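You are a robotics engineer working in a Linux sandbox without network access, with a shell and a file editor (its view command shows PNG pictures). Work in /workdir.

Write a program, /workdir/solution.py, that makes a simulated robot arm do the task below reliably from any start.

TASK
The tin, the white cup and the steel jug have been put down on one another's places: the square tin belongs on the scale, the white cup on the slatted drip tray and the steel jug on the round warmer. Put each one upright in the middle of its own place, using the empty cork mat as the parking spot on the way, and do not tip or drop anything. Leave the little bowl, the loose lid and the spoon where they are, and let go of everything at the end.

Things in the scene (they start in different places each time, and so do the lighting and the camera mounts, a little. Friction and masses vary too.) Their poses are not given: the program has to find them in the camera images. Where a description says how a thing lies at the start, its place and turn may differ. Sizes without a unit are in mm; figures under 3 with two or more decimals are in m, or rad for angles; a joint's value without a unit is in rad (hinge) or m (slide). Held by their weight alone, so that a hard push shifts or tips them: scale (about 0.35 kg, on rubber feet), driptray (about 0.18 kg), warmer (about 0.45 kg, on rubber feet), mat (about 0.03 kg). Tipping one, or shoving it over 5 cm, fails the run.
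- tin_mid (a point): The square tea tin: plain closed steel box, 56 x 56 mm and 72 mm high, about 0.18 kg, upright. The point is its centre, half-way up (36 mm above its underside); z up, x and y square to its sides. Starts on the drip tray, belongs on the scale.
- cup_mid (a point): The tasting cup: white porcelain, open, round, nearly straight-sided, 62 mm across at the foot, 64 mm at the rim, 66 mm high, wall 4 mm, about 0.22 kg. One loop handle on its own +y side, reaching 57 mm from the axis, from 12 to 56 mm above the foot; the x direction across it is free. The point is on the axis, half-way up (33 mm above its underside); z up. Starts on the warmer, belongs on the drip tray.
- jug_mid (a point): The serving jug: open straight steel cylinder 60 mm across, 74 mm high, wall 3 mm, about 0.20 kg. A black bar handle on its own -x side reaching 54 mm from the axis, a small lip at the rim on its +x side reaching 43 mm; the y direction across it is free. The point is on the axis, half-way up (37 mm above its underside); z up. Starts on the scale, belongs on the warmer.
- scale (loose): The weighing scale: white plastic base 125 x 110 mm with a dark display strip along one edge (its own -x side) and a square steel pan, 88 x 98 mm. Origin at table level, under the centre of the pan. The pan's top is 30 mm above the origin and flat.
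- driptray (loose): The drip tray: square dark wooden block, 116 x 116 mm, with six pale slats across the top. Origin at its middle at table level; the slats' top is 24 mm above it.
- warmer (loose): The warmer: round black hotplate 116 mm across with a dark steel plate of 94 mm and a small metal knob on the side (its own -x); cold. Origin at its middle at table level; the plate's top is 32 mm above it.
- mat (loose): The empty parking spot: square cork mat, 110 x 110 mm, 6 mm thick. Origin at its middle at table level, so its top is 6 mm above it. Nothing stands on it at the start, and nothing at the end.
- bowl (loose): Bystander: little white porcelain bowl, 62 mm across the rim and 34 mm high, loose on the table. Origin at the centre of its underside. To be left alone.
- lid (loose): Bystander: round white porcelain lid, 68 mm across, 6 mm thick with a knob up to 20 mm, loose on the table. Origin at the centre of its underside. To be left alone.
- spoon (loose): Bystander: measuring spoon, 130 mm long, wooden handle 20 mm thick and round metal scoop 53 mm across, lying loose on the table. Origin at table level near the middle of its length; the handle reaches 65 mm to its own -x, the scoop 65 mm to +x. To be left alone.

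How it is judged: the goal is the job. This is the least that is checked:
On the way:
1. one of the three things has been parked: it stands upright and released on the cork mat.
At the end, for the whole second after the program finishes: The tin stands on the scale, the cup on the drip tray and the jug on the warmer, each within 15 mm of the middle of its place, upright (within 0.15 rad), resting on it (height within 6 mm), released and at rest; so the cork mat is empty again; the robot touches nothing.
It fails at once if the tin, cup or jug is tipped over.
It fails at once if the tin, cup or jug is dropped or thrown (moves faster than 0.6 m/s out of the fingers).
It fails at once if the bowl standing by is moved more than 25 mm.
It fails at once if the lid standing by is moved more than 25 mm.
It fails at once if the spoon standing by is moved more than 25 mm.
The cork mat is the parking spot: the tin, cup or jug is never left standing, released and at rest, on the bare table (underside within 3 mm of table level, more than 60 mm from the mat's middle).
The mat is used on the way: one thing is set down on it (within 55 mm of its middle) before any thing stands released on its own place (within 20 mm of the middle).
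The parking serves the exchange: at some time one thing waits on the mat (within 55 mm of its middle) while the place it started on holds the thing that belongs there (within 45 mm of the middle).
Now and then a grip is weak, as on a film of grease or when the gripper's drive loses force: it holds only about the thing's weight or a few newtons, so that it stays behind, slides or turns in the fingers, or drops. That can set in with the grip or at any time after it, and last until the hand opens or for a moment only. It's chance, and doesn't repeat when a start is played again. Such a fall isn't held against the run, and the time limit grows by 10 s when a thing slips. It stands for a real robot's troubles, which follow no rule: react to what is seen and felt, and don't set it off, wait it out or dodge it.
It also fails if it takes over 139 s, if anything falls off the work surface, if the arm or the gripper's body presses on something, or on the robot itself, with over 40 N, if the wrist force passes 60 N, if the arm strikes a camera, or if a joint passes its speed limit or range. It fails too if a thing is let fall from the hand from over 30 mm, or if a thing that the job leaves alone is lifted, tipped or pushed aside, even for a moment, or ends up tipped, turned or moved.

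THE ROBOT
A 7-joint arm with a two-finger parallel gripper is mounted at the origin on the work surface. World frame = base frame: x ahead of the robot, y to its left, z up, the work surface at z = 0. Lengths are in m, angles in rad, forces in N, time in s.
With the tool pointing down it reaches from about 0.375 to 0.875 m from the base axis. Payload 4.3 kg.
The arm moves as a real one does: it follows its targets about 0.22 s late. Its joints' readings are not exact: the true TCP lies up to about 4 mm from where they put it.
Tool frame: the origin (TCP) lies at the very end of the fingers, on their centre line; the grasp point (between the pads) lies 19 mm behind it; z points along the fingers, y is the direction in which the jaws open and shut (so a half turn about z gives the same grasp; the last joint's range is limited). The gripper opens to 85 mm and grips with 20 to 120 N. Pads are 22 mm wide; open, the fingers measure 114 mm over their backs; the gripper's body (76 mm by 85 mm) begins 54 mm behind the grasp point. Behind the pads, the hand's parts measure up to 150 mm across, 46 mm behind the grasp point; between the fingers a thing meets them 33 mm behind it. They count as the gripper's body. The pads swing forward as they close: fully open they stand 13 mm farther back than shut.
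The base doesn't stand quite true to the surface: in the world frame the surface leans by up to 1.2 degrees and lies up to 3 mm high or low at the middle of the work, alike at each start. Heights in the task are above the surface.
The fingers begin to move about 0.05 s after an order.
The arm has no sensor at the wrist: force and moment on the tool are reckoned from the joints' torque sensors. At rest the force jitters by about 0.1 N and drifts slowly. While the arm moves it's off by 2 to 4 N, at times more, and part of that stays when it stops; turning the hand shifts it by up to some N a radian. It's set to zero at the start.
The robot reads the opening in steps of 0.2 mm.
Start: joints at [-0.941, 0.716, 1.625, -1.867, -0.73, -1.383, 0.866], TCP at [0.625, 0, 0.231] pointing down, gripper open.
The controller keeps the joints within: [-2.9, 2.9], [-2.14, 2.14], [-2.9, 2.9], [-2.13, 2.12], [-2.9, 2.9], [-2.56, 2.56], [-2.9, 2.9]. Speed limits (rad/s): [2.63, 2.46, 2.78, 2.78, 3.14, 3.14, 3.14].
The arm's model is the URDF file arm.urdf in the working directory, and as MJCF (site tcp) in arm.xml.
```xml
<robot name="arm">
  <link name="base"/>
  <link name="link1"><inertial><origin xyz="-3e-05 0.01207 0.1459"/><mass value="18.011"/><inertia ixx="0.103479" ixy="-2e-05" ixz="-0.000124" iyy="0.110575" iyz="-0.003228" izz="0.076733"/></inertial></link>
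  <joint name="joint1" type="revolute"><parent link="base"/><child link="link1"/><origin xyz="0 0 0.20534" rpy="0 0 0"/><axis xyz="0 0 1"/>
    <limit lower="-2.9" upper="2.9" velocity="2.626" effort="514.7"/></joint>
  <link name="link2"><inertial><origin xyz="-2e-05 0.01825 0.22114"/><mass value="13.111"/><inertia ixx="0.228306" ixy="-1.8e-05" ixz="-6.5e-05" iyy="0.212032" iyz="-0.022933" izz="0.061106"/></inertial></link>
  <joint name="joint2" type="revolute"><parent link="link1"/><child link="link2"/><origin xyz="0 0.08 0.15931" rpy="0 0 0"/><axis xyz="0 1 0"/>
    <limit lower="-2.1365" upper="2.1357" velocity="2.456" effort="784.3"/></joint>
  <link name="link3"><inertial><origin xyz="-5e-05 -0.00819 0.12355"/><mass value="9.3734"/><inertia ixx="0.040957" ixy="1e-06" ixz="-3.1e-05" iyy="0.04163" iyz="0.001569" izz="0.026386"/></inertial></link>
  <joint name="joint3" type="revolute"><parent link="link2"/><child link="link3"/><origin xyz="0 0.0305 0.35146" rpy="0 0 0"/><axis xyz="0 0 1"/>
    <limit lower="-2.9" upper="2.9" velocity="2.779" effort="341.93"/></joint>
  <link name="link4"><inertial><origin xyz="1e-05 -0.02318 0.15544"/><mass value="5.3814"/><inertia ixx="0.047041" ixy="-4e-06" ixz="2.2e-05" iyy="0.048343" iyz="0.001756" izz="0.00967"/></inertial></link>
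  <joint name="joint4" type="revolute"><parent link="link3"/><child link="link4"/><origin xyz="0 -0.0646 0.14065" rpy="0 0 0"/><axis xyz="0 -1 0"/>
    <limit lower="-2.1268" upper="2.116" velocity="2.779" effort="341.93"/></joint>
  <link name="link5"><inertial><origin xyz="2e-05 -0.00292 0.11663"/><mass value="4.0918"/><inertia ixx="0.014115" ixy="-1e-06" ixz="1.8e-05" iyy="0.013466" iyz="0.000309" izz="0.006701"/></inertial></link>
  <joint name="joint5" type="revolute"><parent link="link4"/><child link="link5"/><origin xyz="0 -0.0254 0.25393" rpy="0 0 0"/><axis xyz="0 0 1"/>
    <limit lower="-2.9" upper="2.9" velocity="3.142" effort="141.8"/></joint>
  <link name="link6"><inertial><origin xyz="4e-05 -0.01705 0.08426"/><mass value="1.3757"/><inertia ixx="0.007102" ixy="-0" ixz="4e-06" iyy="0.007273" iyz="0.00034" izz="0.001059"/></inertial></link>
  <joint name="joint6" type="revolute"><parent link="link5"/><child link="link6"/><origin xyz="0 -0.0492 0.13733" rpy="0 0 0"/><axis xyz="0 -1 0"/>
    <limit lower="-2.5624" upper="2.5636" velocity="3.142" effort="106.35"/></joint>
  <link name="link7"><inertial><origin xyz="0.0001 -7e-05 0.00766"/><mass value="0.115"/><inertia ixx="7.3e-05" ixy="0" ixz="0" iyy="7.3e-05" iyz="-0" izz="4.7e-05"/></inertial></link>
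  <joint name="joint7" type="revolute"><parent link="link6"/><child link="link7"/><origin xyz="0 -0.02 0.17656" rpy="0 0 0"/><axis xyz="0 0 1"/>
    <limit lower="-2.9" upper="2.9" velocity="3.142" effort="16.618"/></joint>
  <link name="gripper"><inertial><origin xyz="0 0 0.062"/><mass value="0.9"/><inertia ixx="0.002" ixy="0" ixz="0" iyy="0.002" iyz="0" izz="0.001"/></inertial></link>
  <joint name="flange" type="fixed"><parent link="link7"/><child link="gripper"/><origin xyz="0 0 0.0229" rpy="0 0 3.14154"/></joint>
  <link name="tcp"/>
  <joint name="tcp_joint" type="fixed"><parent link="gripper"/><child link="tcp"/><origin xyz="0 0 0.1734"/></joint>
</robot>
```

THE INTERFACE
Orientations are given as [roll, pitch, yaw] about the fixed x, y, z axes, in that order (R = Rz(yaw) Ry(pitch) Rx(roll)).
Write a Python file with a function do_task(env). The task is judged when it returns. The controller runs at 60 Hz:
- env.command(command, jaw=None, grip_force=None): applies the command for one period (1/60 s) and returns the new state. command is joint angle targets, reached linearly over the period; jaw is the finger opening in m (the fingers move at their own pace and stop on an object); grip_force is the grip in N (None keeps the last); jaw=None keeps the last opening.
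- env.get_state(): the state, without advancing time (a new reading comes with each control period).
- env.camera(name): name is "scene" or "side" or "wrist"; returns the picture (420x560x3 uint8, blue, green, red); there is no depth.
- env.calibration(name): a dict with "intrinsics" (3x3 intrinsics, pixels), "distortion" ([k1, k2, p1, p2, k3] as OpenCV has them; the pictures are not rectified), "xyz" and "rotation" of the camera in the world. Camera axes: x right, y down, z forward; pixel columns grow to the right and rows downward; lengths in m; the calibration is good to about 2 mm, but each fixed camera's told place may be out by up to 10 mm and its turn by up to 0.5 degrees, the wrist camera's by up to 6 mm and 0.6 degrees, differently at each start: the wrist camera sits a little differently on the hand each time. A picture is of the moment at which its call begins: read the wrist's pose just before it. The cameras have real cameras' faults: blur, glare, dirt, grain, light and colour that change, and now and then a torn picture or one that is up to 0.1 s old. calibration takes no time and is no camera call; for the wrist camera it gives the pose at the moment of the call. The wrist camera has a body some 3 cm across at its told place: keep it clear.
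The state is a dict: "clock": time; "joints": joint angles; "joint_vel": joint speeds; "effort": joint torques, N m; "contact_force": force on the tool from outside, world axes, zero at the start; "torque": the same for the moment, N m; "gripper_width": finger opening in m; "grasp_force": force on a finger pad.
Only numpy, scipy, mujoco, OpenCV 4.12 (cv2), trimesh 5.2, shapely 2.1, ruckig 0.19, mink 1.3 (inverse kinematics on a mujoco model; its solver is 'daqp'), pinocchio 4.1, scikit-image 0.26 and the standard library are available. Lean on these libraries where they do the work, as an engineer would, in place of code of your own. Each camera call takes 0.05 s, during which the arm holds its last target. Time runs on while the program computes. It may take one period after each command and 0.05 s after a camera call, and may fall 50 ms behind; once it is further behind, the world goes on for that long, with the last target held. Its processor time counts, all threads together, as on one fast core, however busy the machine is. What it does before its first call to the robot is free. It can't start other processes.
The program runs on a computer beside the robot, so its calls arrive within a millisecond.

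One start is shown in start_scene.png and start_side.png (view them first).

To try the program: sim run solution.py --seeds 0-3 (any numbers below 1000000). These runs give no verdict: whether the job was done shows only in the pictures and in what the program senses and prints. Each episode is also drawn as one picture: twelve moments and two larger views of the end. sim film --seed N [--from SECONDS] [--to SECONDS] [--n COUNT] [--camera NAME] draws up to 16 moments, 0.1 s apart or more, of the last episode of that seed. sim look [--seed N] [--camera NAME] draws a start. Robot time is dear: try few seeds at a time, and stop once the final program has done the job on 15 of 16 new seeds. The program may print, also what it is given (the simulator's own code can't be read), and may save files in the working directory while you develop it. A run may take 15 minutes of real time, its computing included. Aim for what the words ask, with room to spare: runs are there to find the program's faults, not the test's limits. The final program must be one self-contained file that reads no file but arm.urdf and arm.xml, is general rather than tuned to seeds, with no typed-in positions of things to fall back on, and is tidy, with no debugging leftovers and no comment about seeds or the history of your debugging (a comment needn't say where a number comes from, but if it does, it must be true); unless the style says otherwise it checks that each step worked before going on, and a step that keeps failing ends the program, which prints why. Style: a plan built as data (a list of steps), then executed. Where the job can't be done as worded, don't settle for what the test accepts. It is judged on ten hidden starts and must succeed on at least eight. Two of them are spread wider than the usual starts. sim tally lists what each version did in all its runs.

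View /workdir/start_scene.png

View /workdir/start_side.png

```bash
cd /workdir; ls -la; cat arm.xml; sim --help; nproc; python -V
```

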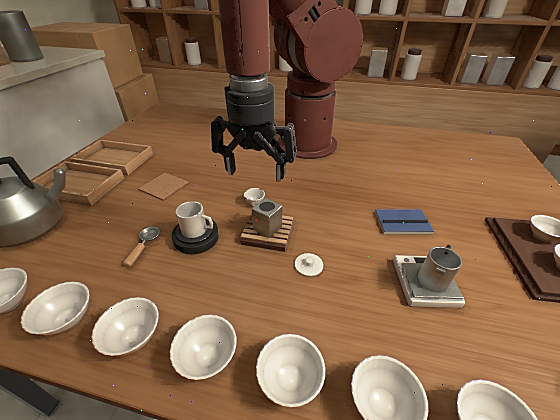

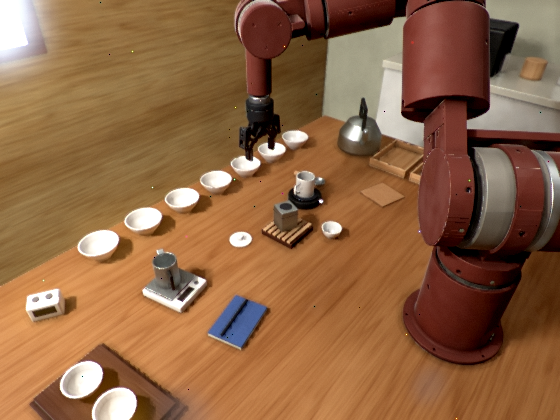

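```text
total 692
drwxr-xr-x  3 agent agent   4096 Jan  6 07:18 .
drwxr-xr-x 23 root  root    4096 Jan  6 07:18 ..
-rw-r--r--  1 agent agent   3497 Jan  1  1970 arm.urdf
-rw-r--r--  1 agent agent   2430 Jan  1  1970 arm.xml
drwxr-xr-x  2 agent agent   4096 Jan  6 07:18 pics
-rw-r--r--  1 agent agent 342602 Jan  1  1970 start_scene.png
-rw-r--r--  1 agent agent 340106 Jan  1  1970 start_side.png
<mujoco model="arm">
  <compiler angle="radian" eulerseq="XYZ"/>
  <worldbody>
    <body name="link1" pos="0 0 0.20534" euler="0 0 0">
      <joint name="joint1" axis="0 0 1" range="-2.9 2.9" armature="33.3"/>
      <inertial pos="-3e-05 0.01207 0.1459" mass="18.011" fullinertia="0.103479 0.110575 0.076733 -2e-05 -0.000124 -0.003228"/>
      <body name="link2" pos="0 0.08 0.15931" euler="0 0 0">
        <joint name="joint2" axis="0 1 0" range="-2.1365 2.1357" armature="64.1"/>
        <inertial pos="-2e-05 0.01825 0.22114" mass="13.111" fullinertia="0.228306 0.212032 0.061106 -1.8e-05 -6.5e-05 -0.022933"/>
        <body name="link3" pos="0 0.0305 0.35146" euler="0 0 0">
          <joint name="joint3" axis="0 0 1" range="-2.9 2.9" armature="18.8"/>
          <inertial pos="-5e-05 -0.00819 0.12355" mass="9.3734" fullinertia="0.040957 0.04163 0.026386 1e-06 -3.1e-05 0.001569"/>
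          <body name="link4" pos="0 -0.0646 0.14065" euler="0 0 0">
            <joint name="joint4" axis="0 -1 0" range="-2.1268 2.116" armature="18.7"/>
            <inertial pos="1e-05 -0.02318 0.15544" mass="5.3814" fullinertia="0.047041 0.048343 0.00967 -4e-06 2.2e-05 0.001756"/>
            <body name="link5" pos="0 -0.0254 0.25393" euler="0 0 0">
              <joint name="joint5" axis="0 0 1" range="-2.9 2.9" armature="3.79"/>
              <inertial pos="2e-05 -0.00292 0.11663" mass="4.0918" fullinertia="0.014115 0.013466 0.006701 -1e-06 1.8e-05 0.000309"/>
              <body name="link6" pos="0 -0.0492 0.13733" euler="0 0 0">
                <joint name="joint6" axis="0 -1 0" range="-2.5624 2.5636" armature="2.15"/>
                <inertial pos="4e-05 -0.01705 0.08426" mass="1.3757" fullinertia="0.007102 0.007273 0.001059 -0 4e-06 0.00034"/>
                <body name="link7" pos="0 -0.02 0.17656" euler="0 0 0">
                  <joint name="joint7" axis="0 0 1" range="-2.9 2.9" armature="0.109"/>
                  <inertial pos="0.0001 -7e-05 0.00766" mass="0.115" fullinertia="7.3e-05 7.3e-05 4.7e-05 0 0 -0"/>
                  <body name="gripper" pos="0 0 0.0229" euler="0 0 3.14154">
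                    <inertial pos="0 0 0.062" mass="0.9" diaginertia="0.002 0.002 0.001"/>
                    <site name="tcp" pos="0 0 0.1734"/>
                  </body>
                </body>
              </body>
            </body>
          </body>
        </body>
      </body>
    </body>
  </worldbody>
</mujoco>usage: sim [-h] {run,look,film,tally} ...

positional arguments:
  {run,look,film,tally}

options:
  -h, --help            show this help message and exit
4
Python 3.13.15
```

```bash
cd /workdir; for c in run look film tally; do sim $c --help; done; sim look --seed 1; sim look --seed 1 --camera wrist; ls pics; pip list 2>/dev/null
```

```text
usage: sim run [-h] [--seeds SEEDS] [--film] program

positional arguments:
  program

options:
  -h, --help     show this help message and exit
  --seeds SEEDS
  --film
usage: sim look [-h] [--seed SEED] [--camera CAMERA]

options:
  -h, --help       show this help message and exit
  --seed SEED
  --camera CAMERA
usage: sim film [-h] [--seed SEED] [--from START] [--to STOP] [--n N]
                [--camera CAMERA]

options:
  -h, --help       show this help message and exit
  --seed SEED
  --from START
  --to STOP
  --n N
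  --camera CAMERA
usage: sim tally [-h] [program]

positional arguments:
  program

options:
  -h, --help  show this help message and exit
picture: /workdir/pics/look_1.png
picture: /workdir/pics/look_2.png
look_1.png
look_2.png
```

```bash
cd /workdir; for s in 2 3 4 5 6 7 8 9; do sim look --seed $s --camera scene; done; python -c "
import cv2,numpy as np
for i in (1,2,3): print(cv2.imread(f'pics/look_{i}.png').shape)
im=[cv2.imread(f'pics/look_{i}.png') for i in range(3,11)]
cv2.imwrite('m.png',np.vstack([np.hstack(im[i:i+3]) for i in (0,3)]))"
```

View /workdir/pics/look_1.png

View /workdir/pics/look_2.png

View /workdir/m.png

```text
picture: /workdir/pics/look_3.png
picture: /workdir/pics/look_4.png
picture: /workdir/pics/look_5.png
picture: /workdir/pics/look_6.png
picture: /workdir/pics/look_7.png
picture: /workdir/pics/look_8.png
picture: /workdir/pics/look_9.png
picture: /workdir/pics/look_10.png
(420, 560, 3)
(420, 560, 3)
(420, 560, 3)
```

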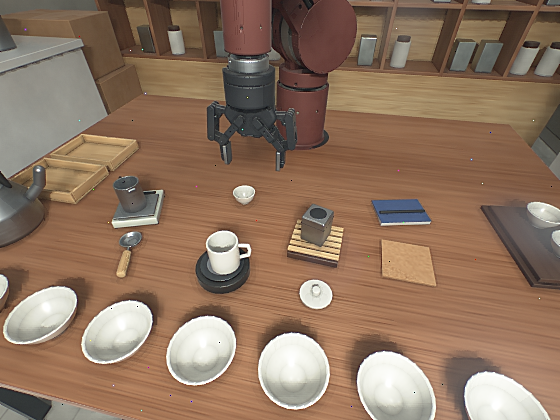

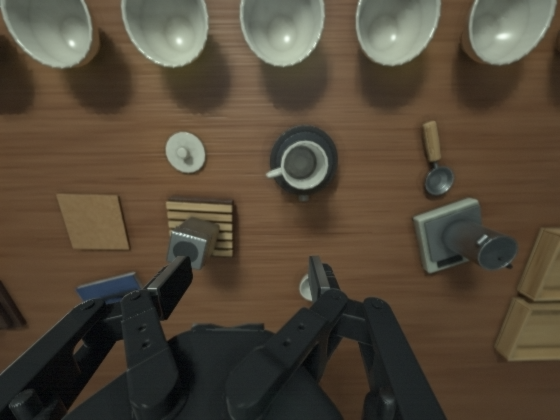

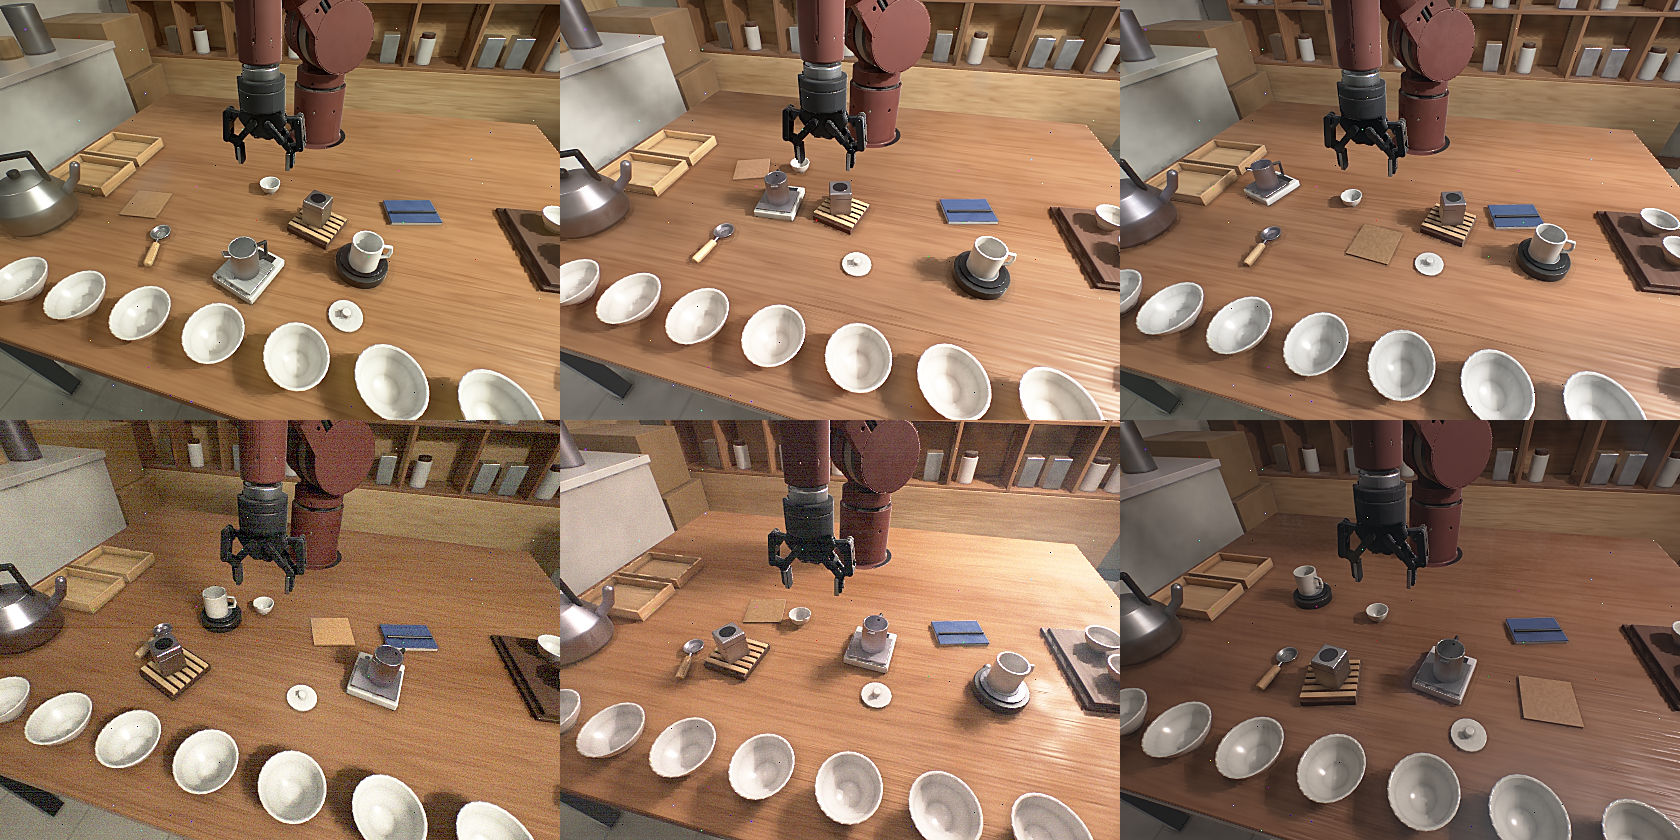

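```bash
cd /workdir; mkdir -p data; cat > p0.py <<'E'
import numpy as np, mujoco
def do_task(env):
    np.set_printoptions(precision=4,suppress=True)
    s=env.get_state(); print(s)
    m=mujoco.MjModel.from_xml_path('arm.xml'); d=mujoco.MjData(m)
    d.qpos[:]=s['joints']; mujoco.mj_kinematics(m,d)
    p=d.site_xpos[0]; R=d.site_xmat[0].reshape(3,3); print(p,R)
    for n in ('scene','side','wrist'):
        c=env.calibration(n); print(n,c)
    print(R.T@(np.array(c['xyz'])-p)); print(R.T@np.array(c['rotation']))
E
sim run p0.py --seeds 1
```

```text
seed 1: ran (1.3 s)
  peaks (forces smoothed over 0.04 s; joint_speed as a share of its limit): {'wrist_N': 0.04, 'joint_speed': 0.0}
  printed:
    {'clock': 0.0, 'joints': array([-0.9414,  0.7162,  1.6243, -1.8671, -0.7298, -1.3833,  0.8659]), 'joint_vel': array([-0.0017, -0.0001,  0.0021,  0.0017,  0.0012,  0.0015,  0.0009]), 'effort': array([  -0.5497, -113.0923,   20.5402,   24.241 ,   -1.732 ,    0.0043,
              0.0073]), 'contact_force': array([0., 0., 0.]), 'torque': array([ 0.0061, -0.014 ,  0.0041]), 'grasp_force': 0.0, 'gripper_width': 0.085426}
    [ 0.6248 -0.      0.2309] [[ 1.      0.0001 -0.0007]
     [ 0.0001 -1.      0.0003]
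     [-0.0007 -0.0003 -1.    ]]
    scene {'intrinsics': array([[290.6167,   0.    , 279.5   ],
           [  0.    , 290.6167, 209.5   ],
           [  0.    ,   0.    ,   1.    ]]), 'distortion': array([0.0016, 0.    , 0.    , 0.    , 0.    ]), 'xyz': array([1.0549, 0.1254, 0.5129]), 'rotation': array([-2.2739, -0.0214,  1.7728])}
    side {'intrinsics': array([[405.2242,   0.    , 279.6808],
           [  0.    , 405.0492, 214.365 ],
           [  0.    ,   0.    ,   1.    ]]), 'distortion': array([-0.0074, -0.0532, -0.0006,  0.    ,  0.0362]), 'xyz': array([-0.0489,  0.7594,  0.8041]), 'rotation': array([-2.234 ,  0.0088, -2.4866])}
    wrist {'intrinsics': array([[202.4857,   0.    , 281.7211],
           [  0.    , 202.6033, 212.669 ],
           [  0.    ,   0.    ,   1.    ]]), 'distortion': array([0., 0., 0., 0., 0.]), 'xyz': array([ 0.7061, -0.0207,  0.3733]), 'rotation': array([ 2.8194,  0.0003, -1.5728])}
    [ 0.0813  0.0207 -0.1425]
    [2.8205 0.0004 1.5707]
1 run
```

```bash
cd /workdir; cat > armlib.py <<'E'
import numpy as np, mujoco, mink, cv2, pickle
from scipy.spatial.transform import Rotation as Rot
DT=1/60
def down(yaw): return Rot.from_euler('xyz',[np.pi,0,yaw]).as_matrix()
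class Arm:
    def __init__(s,q0):
        s.m=mujoco.MjModel.from_xml_path('arm.xml'); s.d=mujoco.MjData(s.m)
        s.cfg=mink.Configuration(s.m); s.cfg.update(np.array(q0))
        s.task=mink.FrameTask('tcp','site',1.0,0.5,lm_damping=1e-6)
        s.post=mink.PostureTask(s.m,cost=np.array([1,1,1,1,1,1,0.01])*2e-3,gain=0.03); s.post.set_target(np.array(q0))
        s.lim=[mink.ConfigurationLimit(s.m,min_distance_from_limits=0.05)]
    def fk(s,q):
        s.d.qpos[:]=q; mujoco.mj_kinematics(s.m,s.d); return s.d.site_xpos[0].copy(), s.d.site_xmat[0].reshape(3,3).copy()
    def ik(s,p,yaw):
        s.task.set_target(mink.SE3.from_rotation_and_translation(mink.SO3.from_matrix(down(yaw)),np.array(p)))
        for i in range(2):
            v=mink.solve_ik(s.cfg,[s.task,s.post],DT,'daqp',1e-9,limits=s.lim); s.cfg.integrate_inplace(v,DT)
        return s.cfg.q.copy()
E
cat > t.py <<'E'
from armlib import *
import time
np.set_printoptions(precision=2,suppress=True,linewidth=200)
q0=[-0.941, 0.716, 1.625, -1.867, -0.73, -1.383, 0.866]
for x in (0.36,0.45,0.6,0.8):
  for y in (-0.4,0,0.4):
   for z in (0.04,0.3):
    a=Arm(q0); p0=np.array([.625,0,.231]); p1=np.array([x,y,z]); t=time.time()
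    for u in np.linspace(0,1,100): q=a.ik(p0+u*(p1-p0),0)
    p,R=a.fk(q); print(p1,q,round(np.linalg.norm(p-p1)*1e3,2),a.d.xpos[4],round((time.time()-t)*10,2))
E
python t.py
```

```text
[ 0.36 -0.4   0.04] [-1.18  0.62  0.56 -2.08 -0.59 -0.6  -0.2 ] 0.0 [ 0.17 -0.27  0.74] 0.51
[ 0.36 -0.4   0.3 ] [-2.07  0.5   1.95 -2.01 -0.48 -1.36  0.03] 0.0 [-0.02 -0.32  0.77] 0.47
[0.36 0.   0.04] [ 0.52  0.79 -0.6  -2.08  0.88 -0.55 -0.73] 0.0 [0.25 0.21 0.74] 0.47
[0.36 0.   0.3 ] [-0.04 -0.02  0.18 -2.08  0.   -1.08  0.14] 0.0 [0.01 0.05 0.86] 0.45
[0.36 0.4  0.04] [ 0.5   0.62  0.56 -2.08 -0.59 -0.6   1.47] 0.0 [0.25 0.2  0.74] 0.47
[0.36 0.4  0.3 ] [-0.4   0.52  1.96 -2.01 -0.49 -1.37  1.72] 0.0 [0.33 0.01 0.76] 0.49
[ 0.45 -0.4   0.04] [-1.47  0.84  1.18 -2.05 -0.98 -0.97  0.24] 0.0 [ 0.13 -0.39  0.65] 0.55
[ 0.45 -0.4   0.3 ] [-1.71  0.5   1.59 -1.81 -0.51 -1.37 -0.01] 0.0 [ 0.07 -0.31  0.76] 0.52
[0.45 0.   0.04] [ 0.14  0.62 -0.04 -2.08  0.05 -0.44  0.06] 0.0 [0.28 0.08 0.77] 0.47
[0.45 0.   0.3 ] [-0.89 -0.03  1.12 -2.08  0.03 -1.08  0.22] 0.0 [0.09 0.02 0.86] 0.46
[0.45 0.4  0.04] [-0.09  0.91  1.32 -2.08 -1.05 -1.08  1.77] 0.02 [0.43 0.06 0.62] 0.36
[0.45 0.4  0.3 ] [-0.32  0.64  1.79 -1.84 -0.62 -1.48  1.59] 0.0 [0.37 0.01 0.72] 0.38
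[ 0.6  -0.4   0.04] [-1.25  1.04  1.24 -1.67 -1.04 -1.24  0.23] 0.0 [ 0.23 -0.4   0.56] 0.37
[ 0.6 -0.4  0.3] [-1.29  0.75  1.44 -1.41 -0.75 -1.6   0.07] 0.0 [ 0.2  -0.34  0.68] 0.4
[0.6  0.   0.04] [-0.8   0.89  1.29 -2.08 -1.04 -1.05  1.03] 0.0 [ 0.36 -0.24  0.63] 0.44
[0.6 0.  0.3] [-1.04  0.59  1.74 -1.84 -0.59 -1.44  0.82] 0.0 [ 0.27 -0.22  0.74] 0.36
[0.6  0.4  0.04] [-0.14  1.13  1.4  -1.69 -1.15 -1.37  1.47] 0.0 [0.48 0.03 0.52] 0.43
[0.6 0.4 0.3] [-0.17  0.83  1.59 -1.44 -0.83 -1.67  1.32] 0.0 [0.42 0.04 0.65] 0.38
[ 0.8  -0.4   0.04] [-0.76  1.33  1.31 -0.65 -1.22 -1.61 -0.13] 0.01 [ 0.42 -0.27  0.42] 0.38
[ 0.8 -0.4  0.3] [-0.54  1.07  1.64  0.01 -1.54 -2.06 -0.49] 74.71 [ 0.46 -0.14  0.54] 0.4
[0.8  0.   0.04] [-0.57  1.18  1.31 -1.35 -1.13 -1.42  0.69] 0.0 [ 0.45 -0.18  0.49] 0.38
[0.8 0.  0.3] [-0.53  0.94  1.46 -1.04 -0.96 -1.8   0.55] 0.0 [ 0.43 -0.13  0.61] 0.36
[0.8  0.4  0.04] [ 0.14  1.34  1.38 -0.68 -1.28 -1.63  0.81] 0.01 [0.47 0.17 0.41] 0.46
[0.8 0.4 0.3] [ 0.37  1.11  1.68 -0.09 -1.61 -2.04  0.47] 56.4 [0.4  0.28 0.52] 0.43
```

```bash
cd /workdir; cat > p1.py <<'E'
exec(open('armlib.py').read())
import time,os
def do_task(env):
    s=env.get_state(); a=Arm(s['joints']); cur=[np.r_[a.fk(s['joints'])[0],0]]; log=[]; shots=[]
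    def cmd(q):
        st=env.command(q); log.append((st['clock'],q,st['joints'],st['contact_force'],st['torque'])); return st
    def move(t,T):
        t=np.array(t); p0=cur[0]
        for u in np.linspace(0,1,int(T*60)):
            w=u**3*(10-15*u+6*u*u); p=p0+w*(t-p0); q=a.ik(p[:3],p[3]); cmd(q)
        for i in range(30): cmd(q)
        cur[0]=t
    def shot(n):
        st=env.get_state(); c=env.calibration(n); shots.append(dict(name=n,cal=c,q=st['joints'],img=env.camera(n),tcp=a.fk(st['joints'])))
    shot('scene');shot('side');shot('wrist')
    for t in [(.64,.22,.28,0),(.47,.22,.28,0),(.47,0,.28,0),(.47,-.22,.28,0),(.64,-.22,.28,0),(.64,0,.28,0)]:
        move(t,1.2); shot('wrist')
    k=len(os.listdir('data')); pickle.dump((shots,log),open(f'data/s_{time.time():.3f}_{int(shots[0]["img"].sum())%1000}.pkl','wb'))
E
sim run p1.py --seeds 1-8; ls data
```

```text
seed 1: ran (11.95 s)
  peaks (forces smoothed over 0.04 s; joint_speed as a share of its limit): {'wrist_N': 1.25, 'joint_speed': 0.54}
seed 2: ran (11.95 s)
  peaks (forces smoothed over 0.04 s; joint_speed as a share of its limit): {'wrist_N': 1.25, 'joint_speed': 0.54}
seed 3: ran (11.95 s)
  peaks (forces smoothed over 0.04 s; joint_speed as a share of its limit): {'wrist_N': 1.25, 'joint_speed': 0.54}
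seed 4: ran (11.95 s)
  peaks (forces smoothed over 0.04 s; joint_speed as a share of its limit): {'wrist_N': 1.25, 'joint_speed': 0.54}
seed 5: ran (11.95 s)
  peaks (forces smoothed over 0.04 s; joint_speed as a share of its limit): {'wrist_N': 1.25, 'joint_speed': 0.54}
seed 6: ran (11.95 s)
  peaks (forces smoothed over 0.04 s; joint_speed as a share of its limit): {'wrist_N': 1.25, 'joint_speed': 0.54}
seed 7: ran (11.95 s)
  peaks (forces smoothed over 0.04 s; joint_speed as a share of its limit): {'wrist_N': 1.25, 'joint_speed': 0.54}
seed 8: ran (11.95 s)
  peaks (forces smoothed over 0.04 s; joint_speed as a share of its limit): {'wrist_N': 1.25, 'joint_speed': 0.54}
seed 1 drawn, picture: /workdir/pics/film_9_1.png
seed 2 drawn, picture: /workdir/pics/film_9_2.png
seed 3 drawn, picture: /workdir/pics/film_9_3.png
seed 4 drawn, picture: /workdir/pics/film_9_4.png
seed 5 drawn, picture: /workdir/pics/film_9_5.png
seed 6 drawn, picture: /workdir/pics/film_9_6.png
seed 7 drawn, picture: /workdir/pics/film_9_7.png
seed 8 drawn, picture: /workdir/pics/film_9_8.png
8 run
s_1799220070.743_901.pkl
s_1799220070.792_194.pkl
s_1799220070.804_492.pkl
s_1799220072.346_812.pkl
s_1799220091.347_259.pkl
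s_1799220091.945_438.pkl
s_1799220091.961_873.pkl
s_1799220093.556_516.pkl
```

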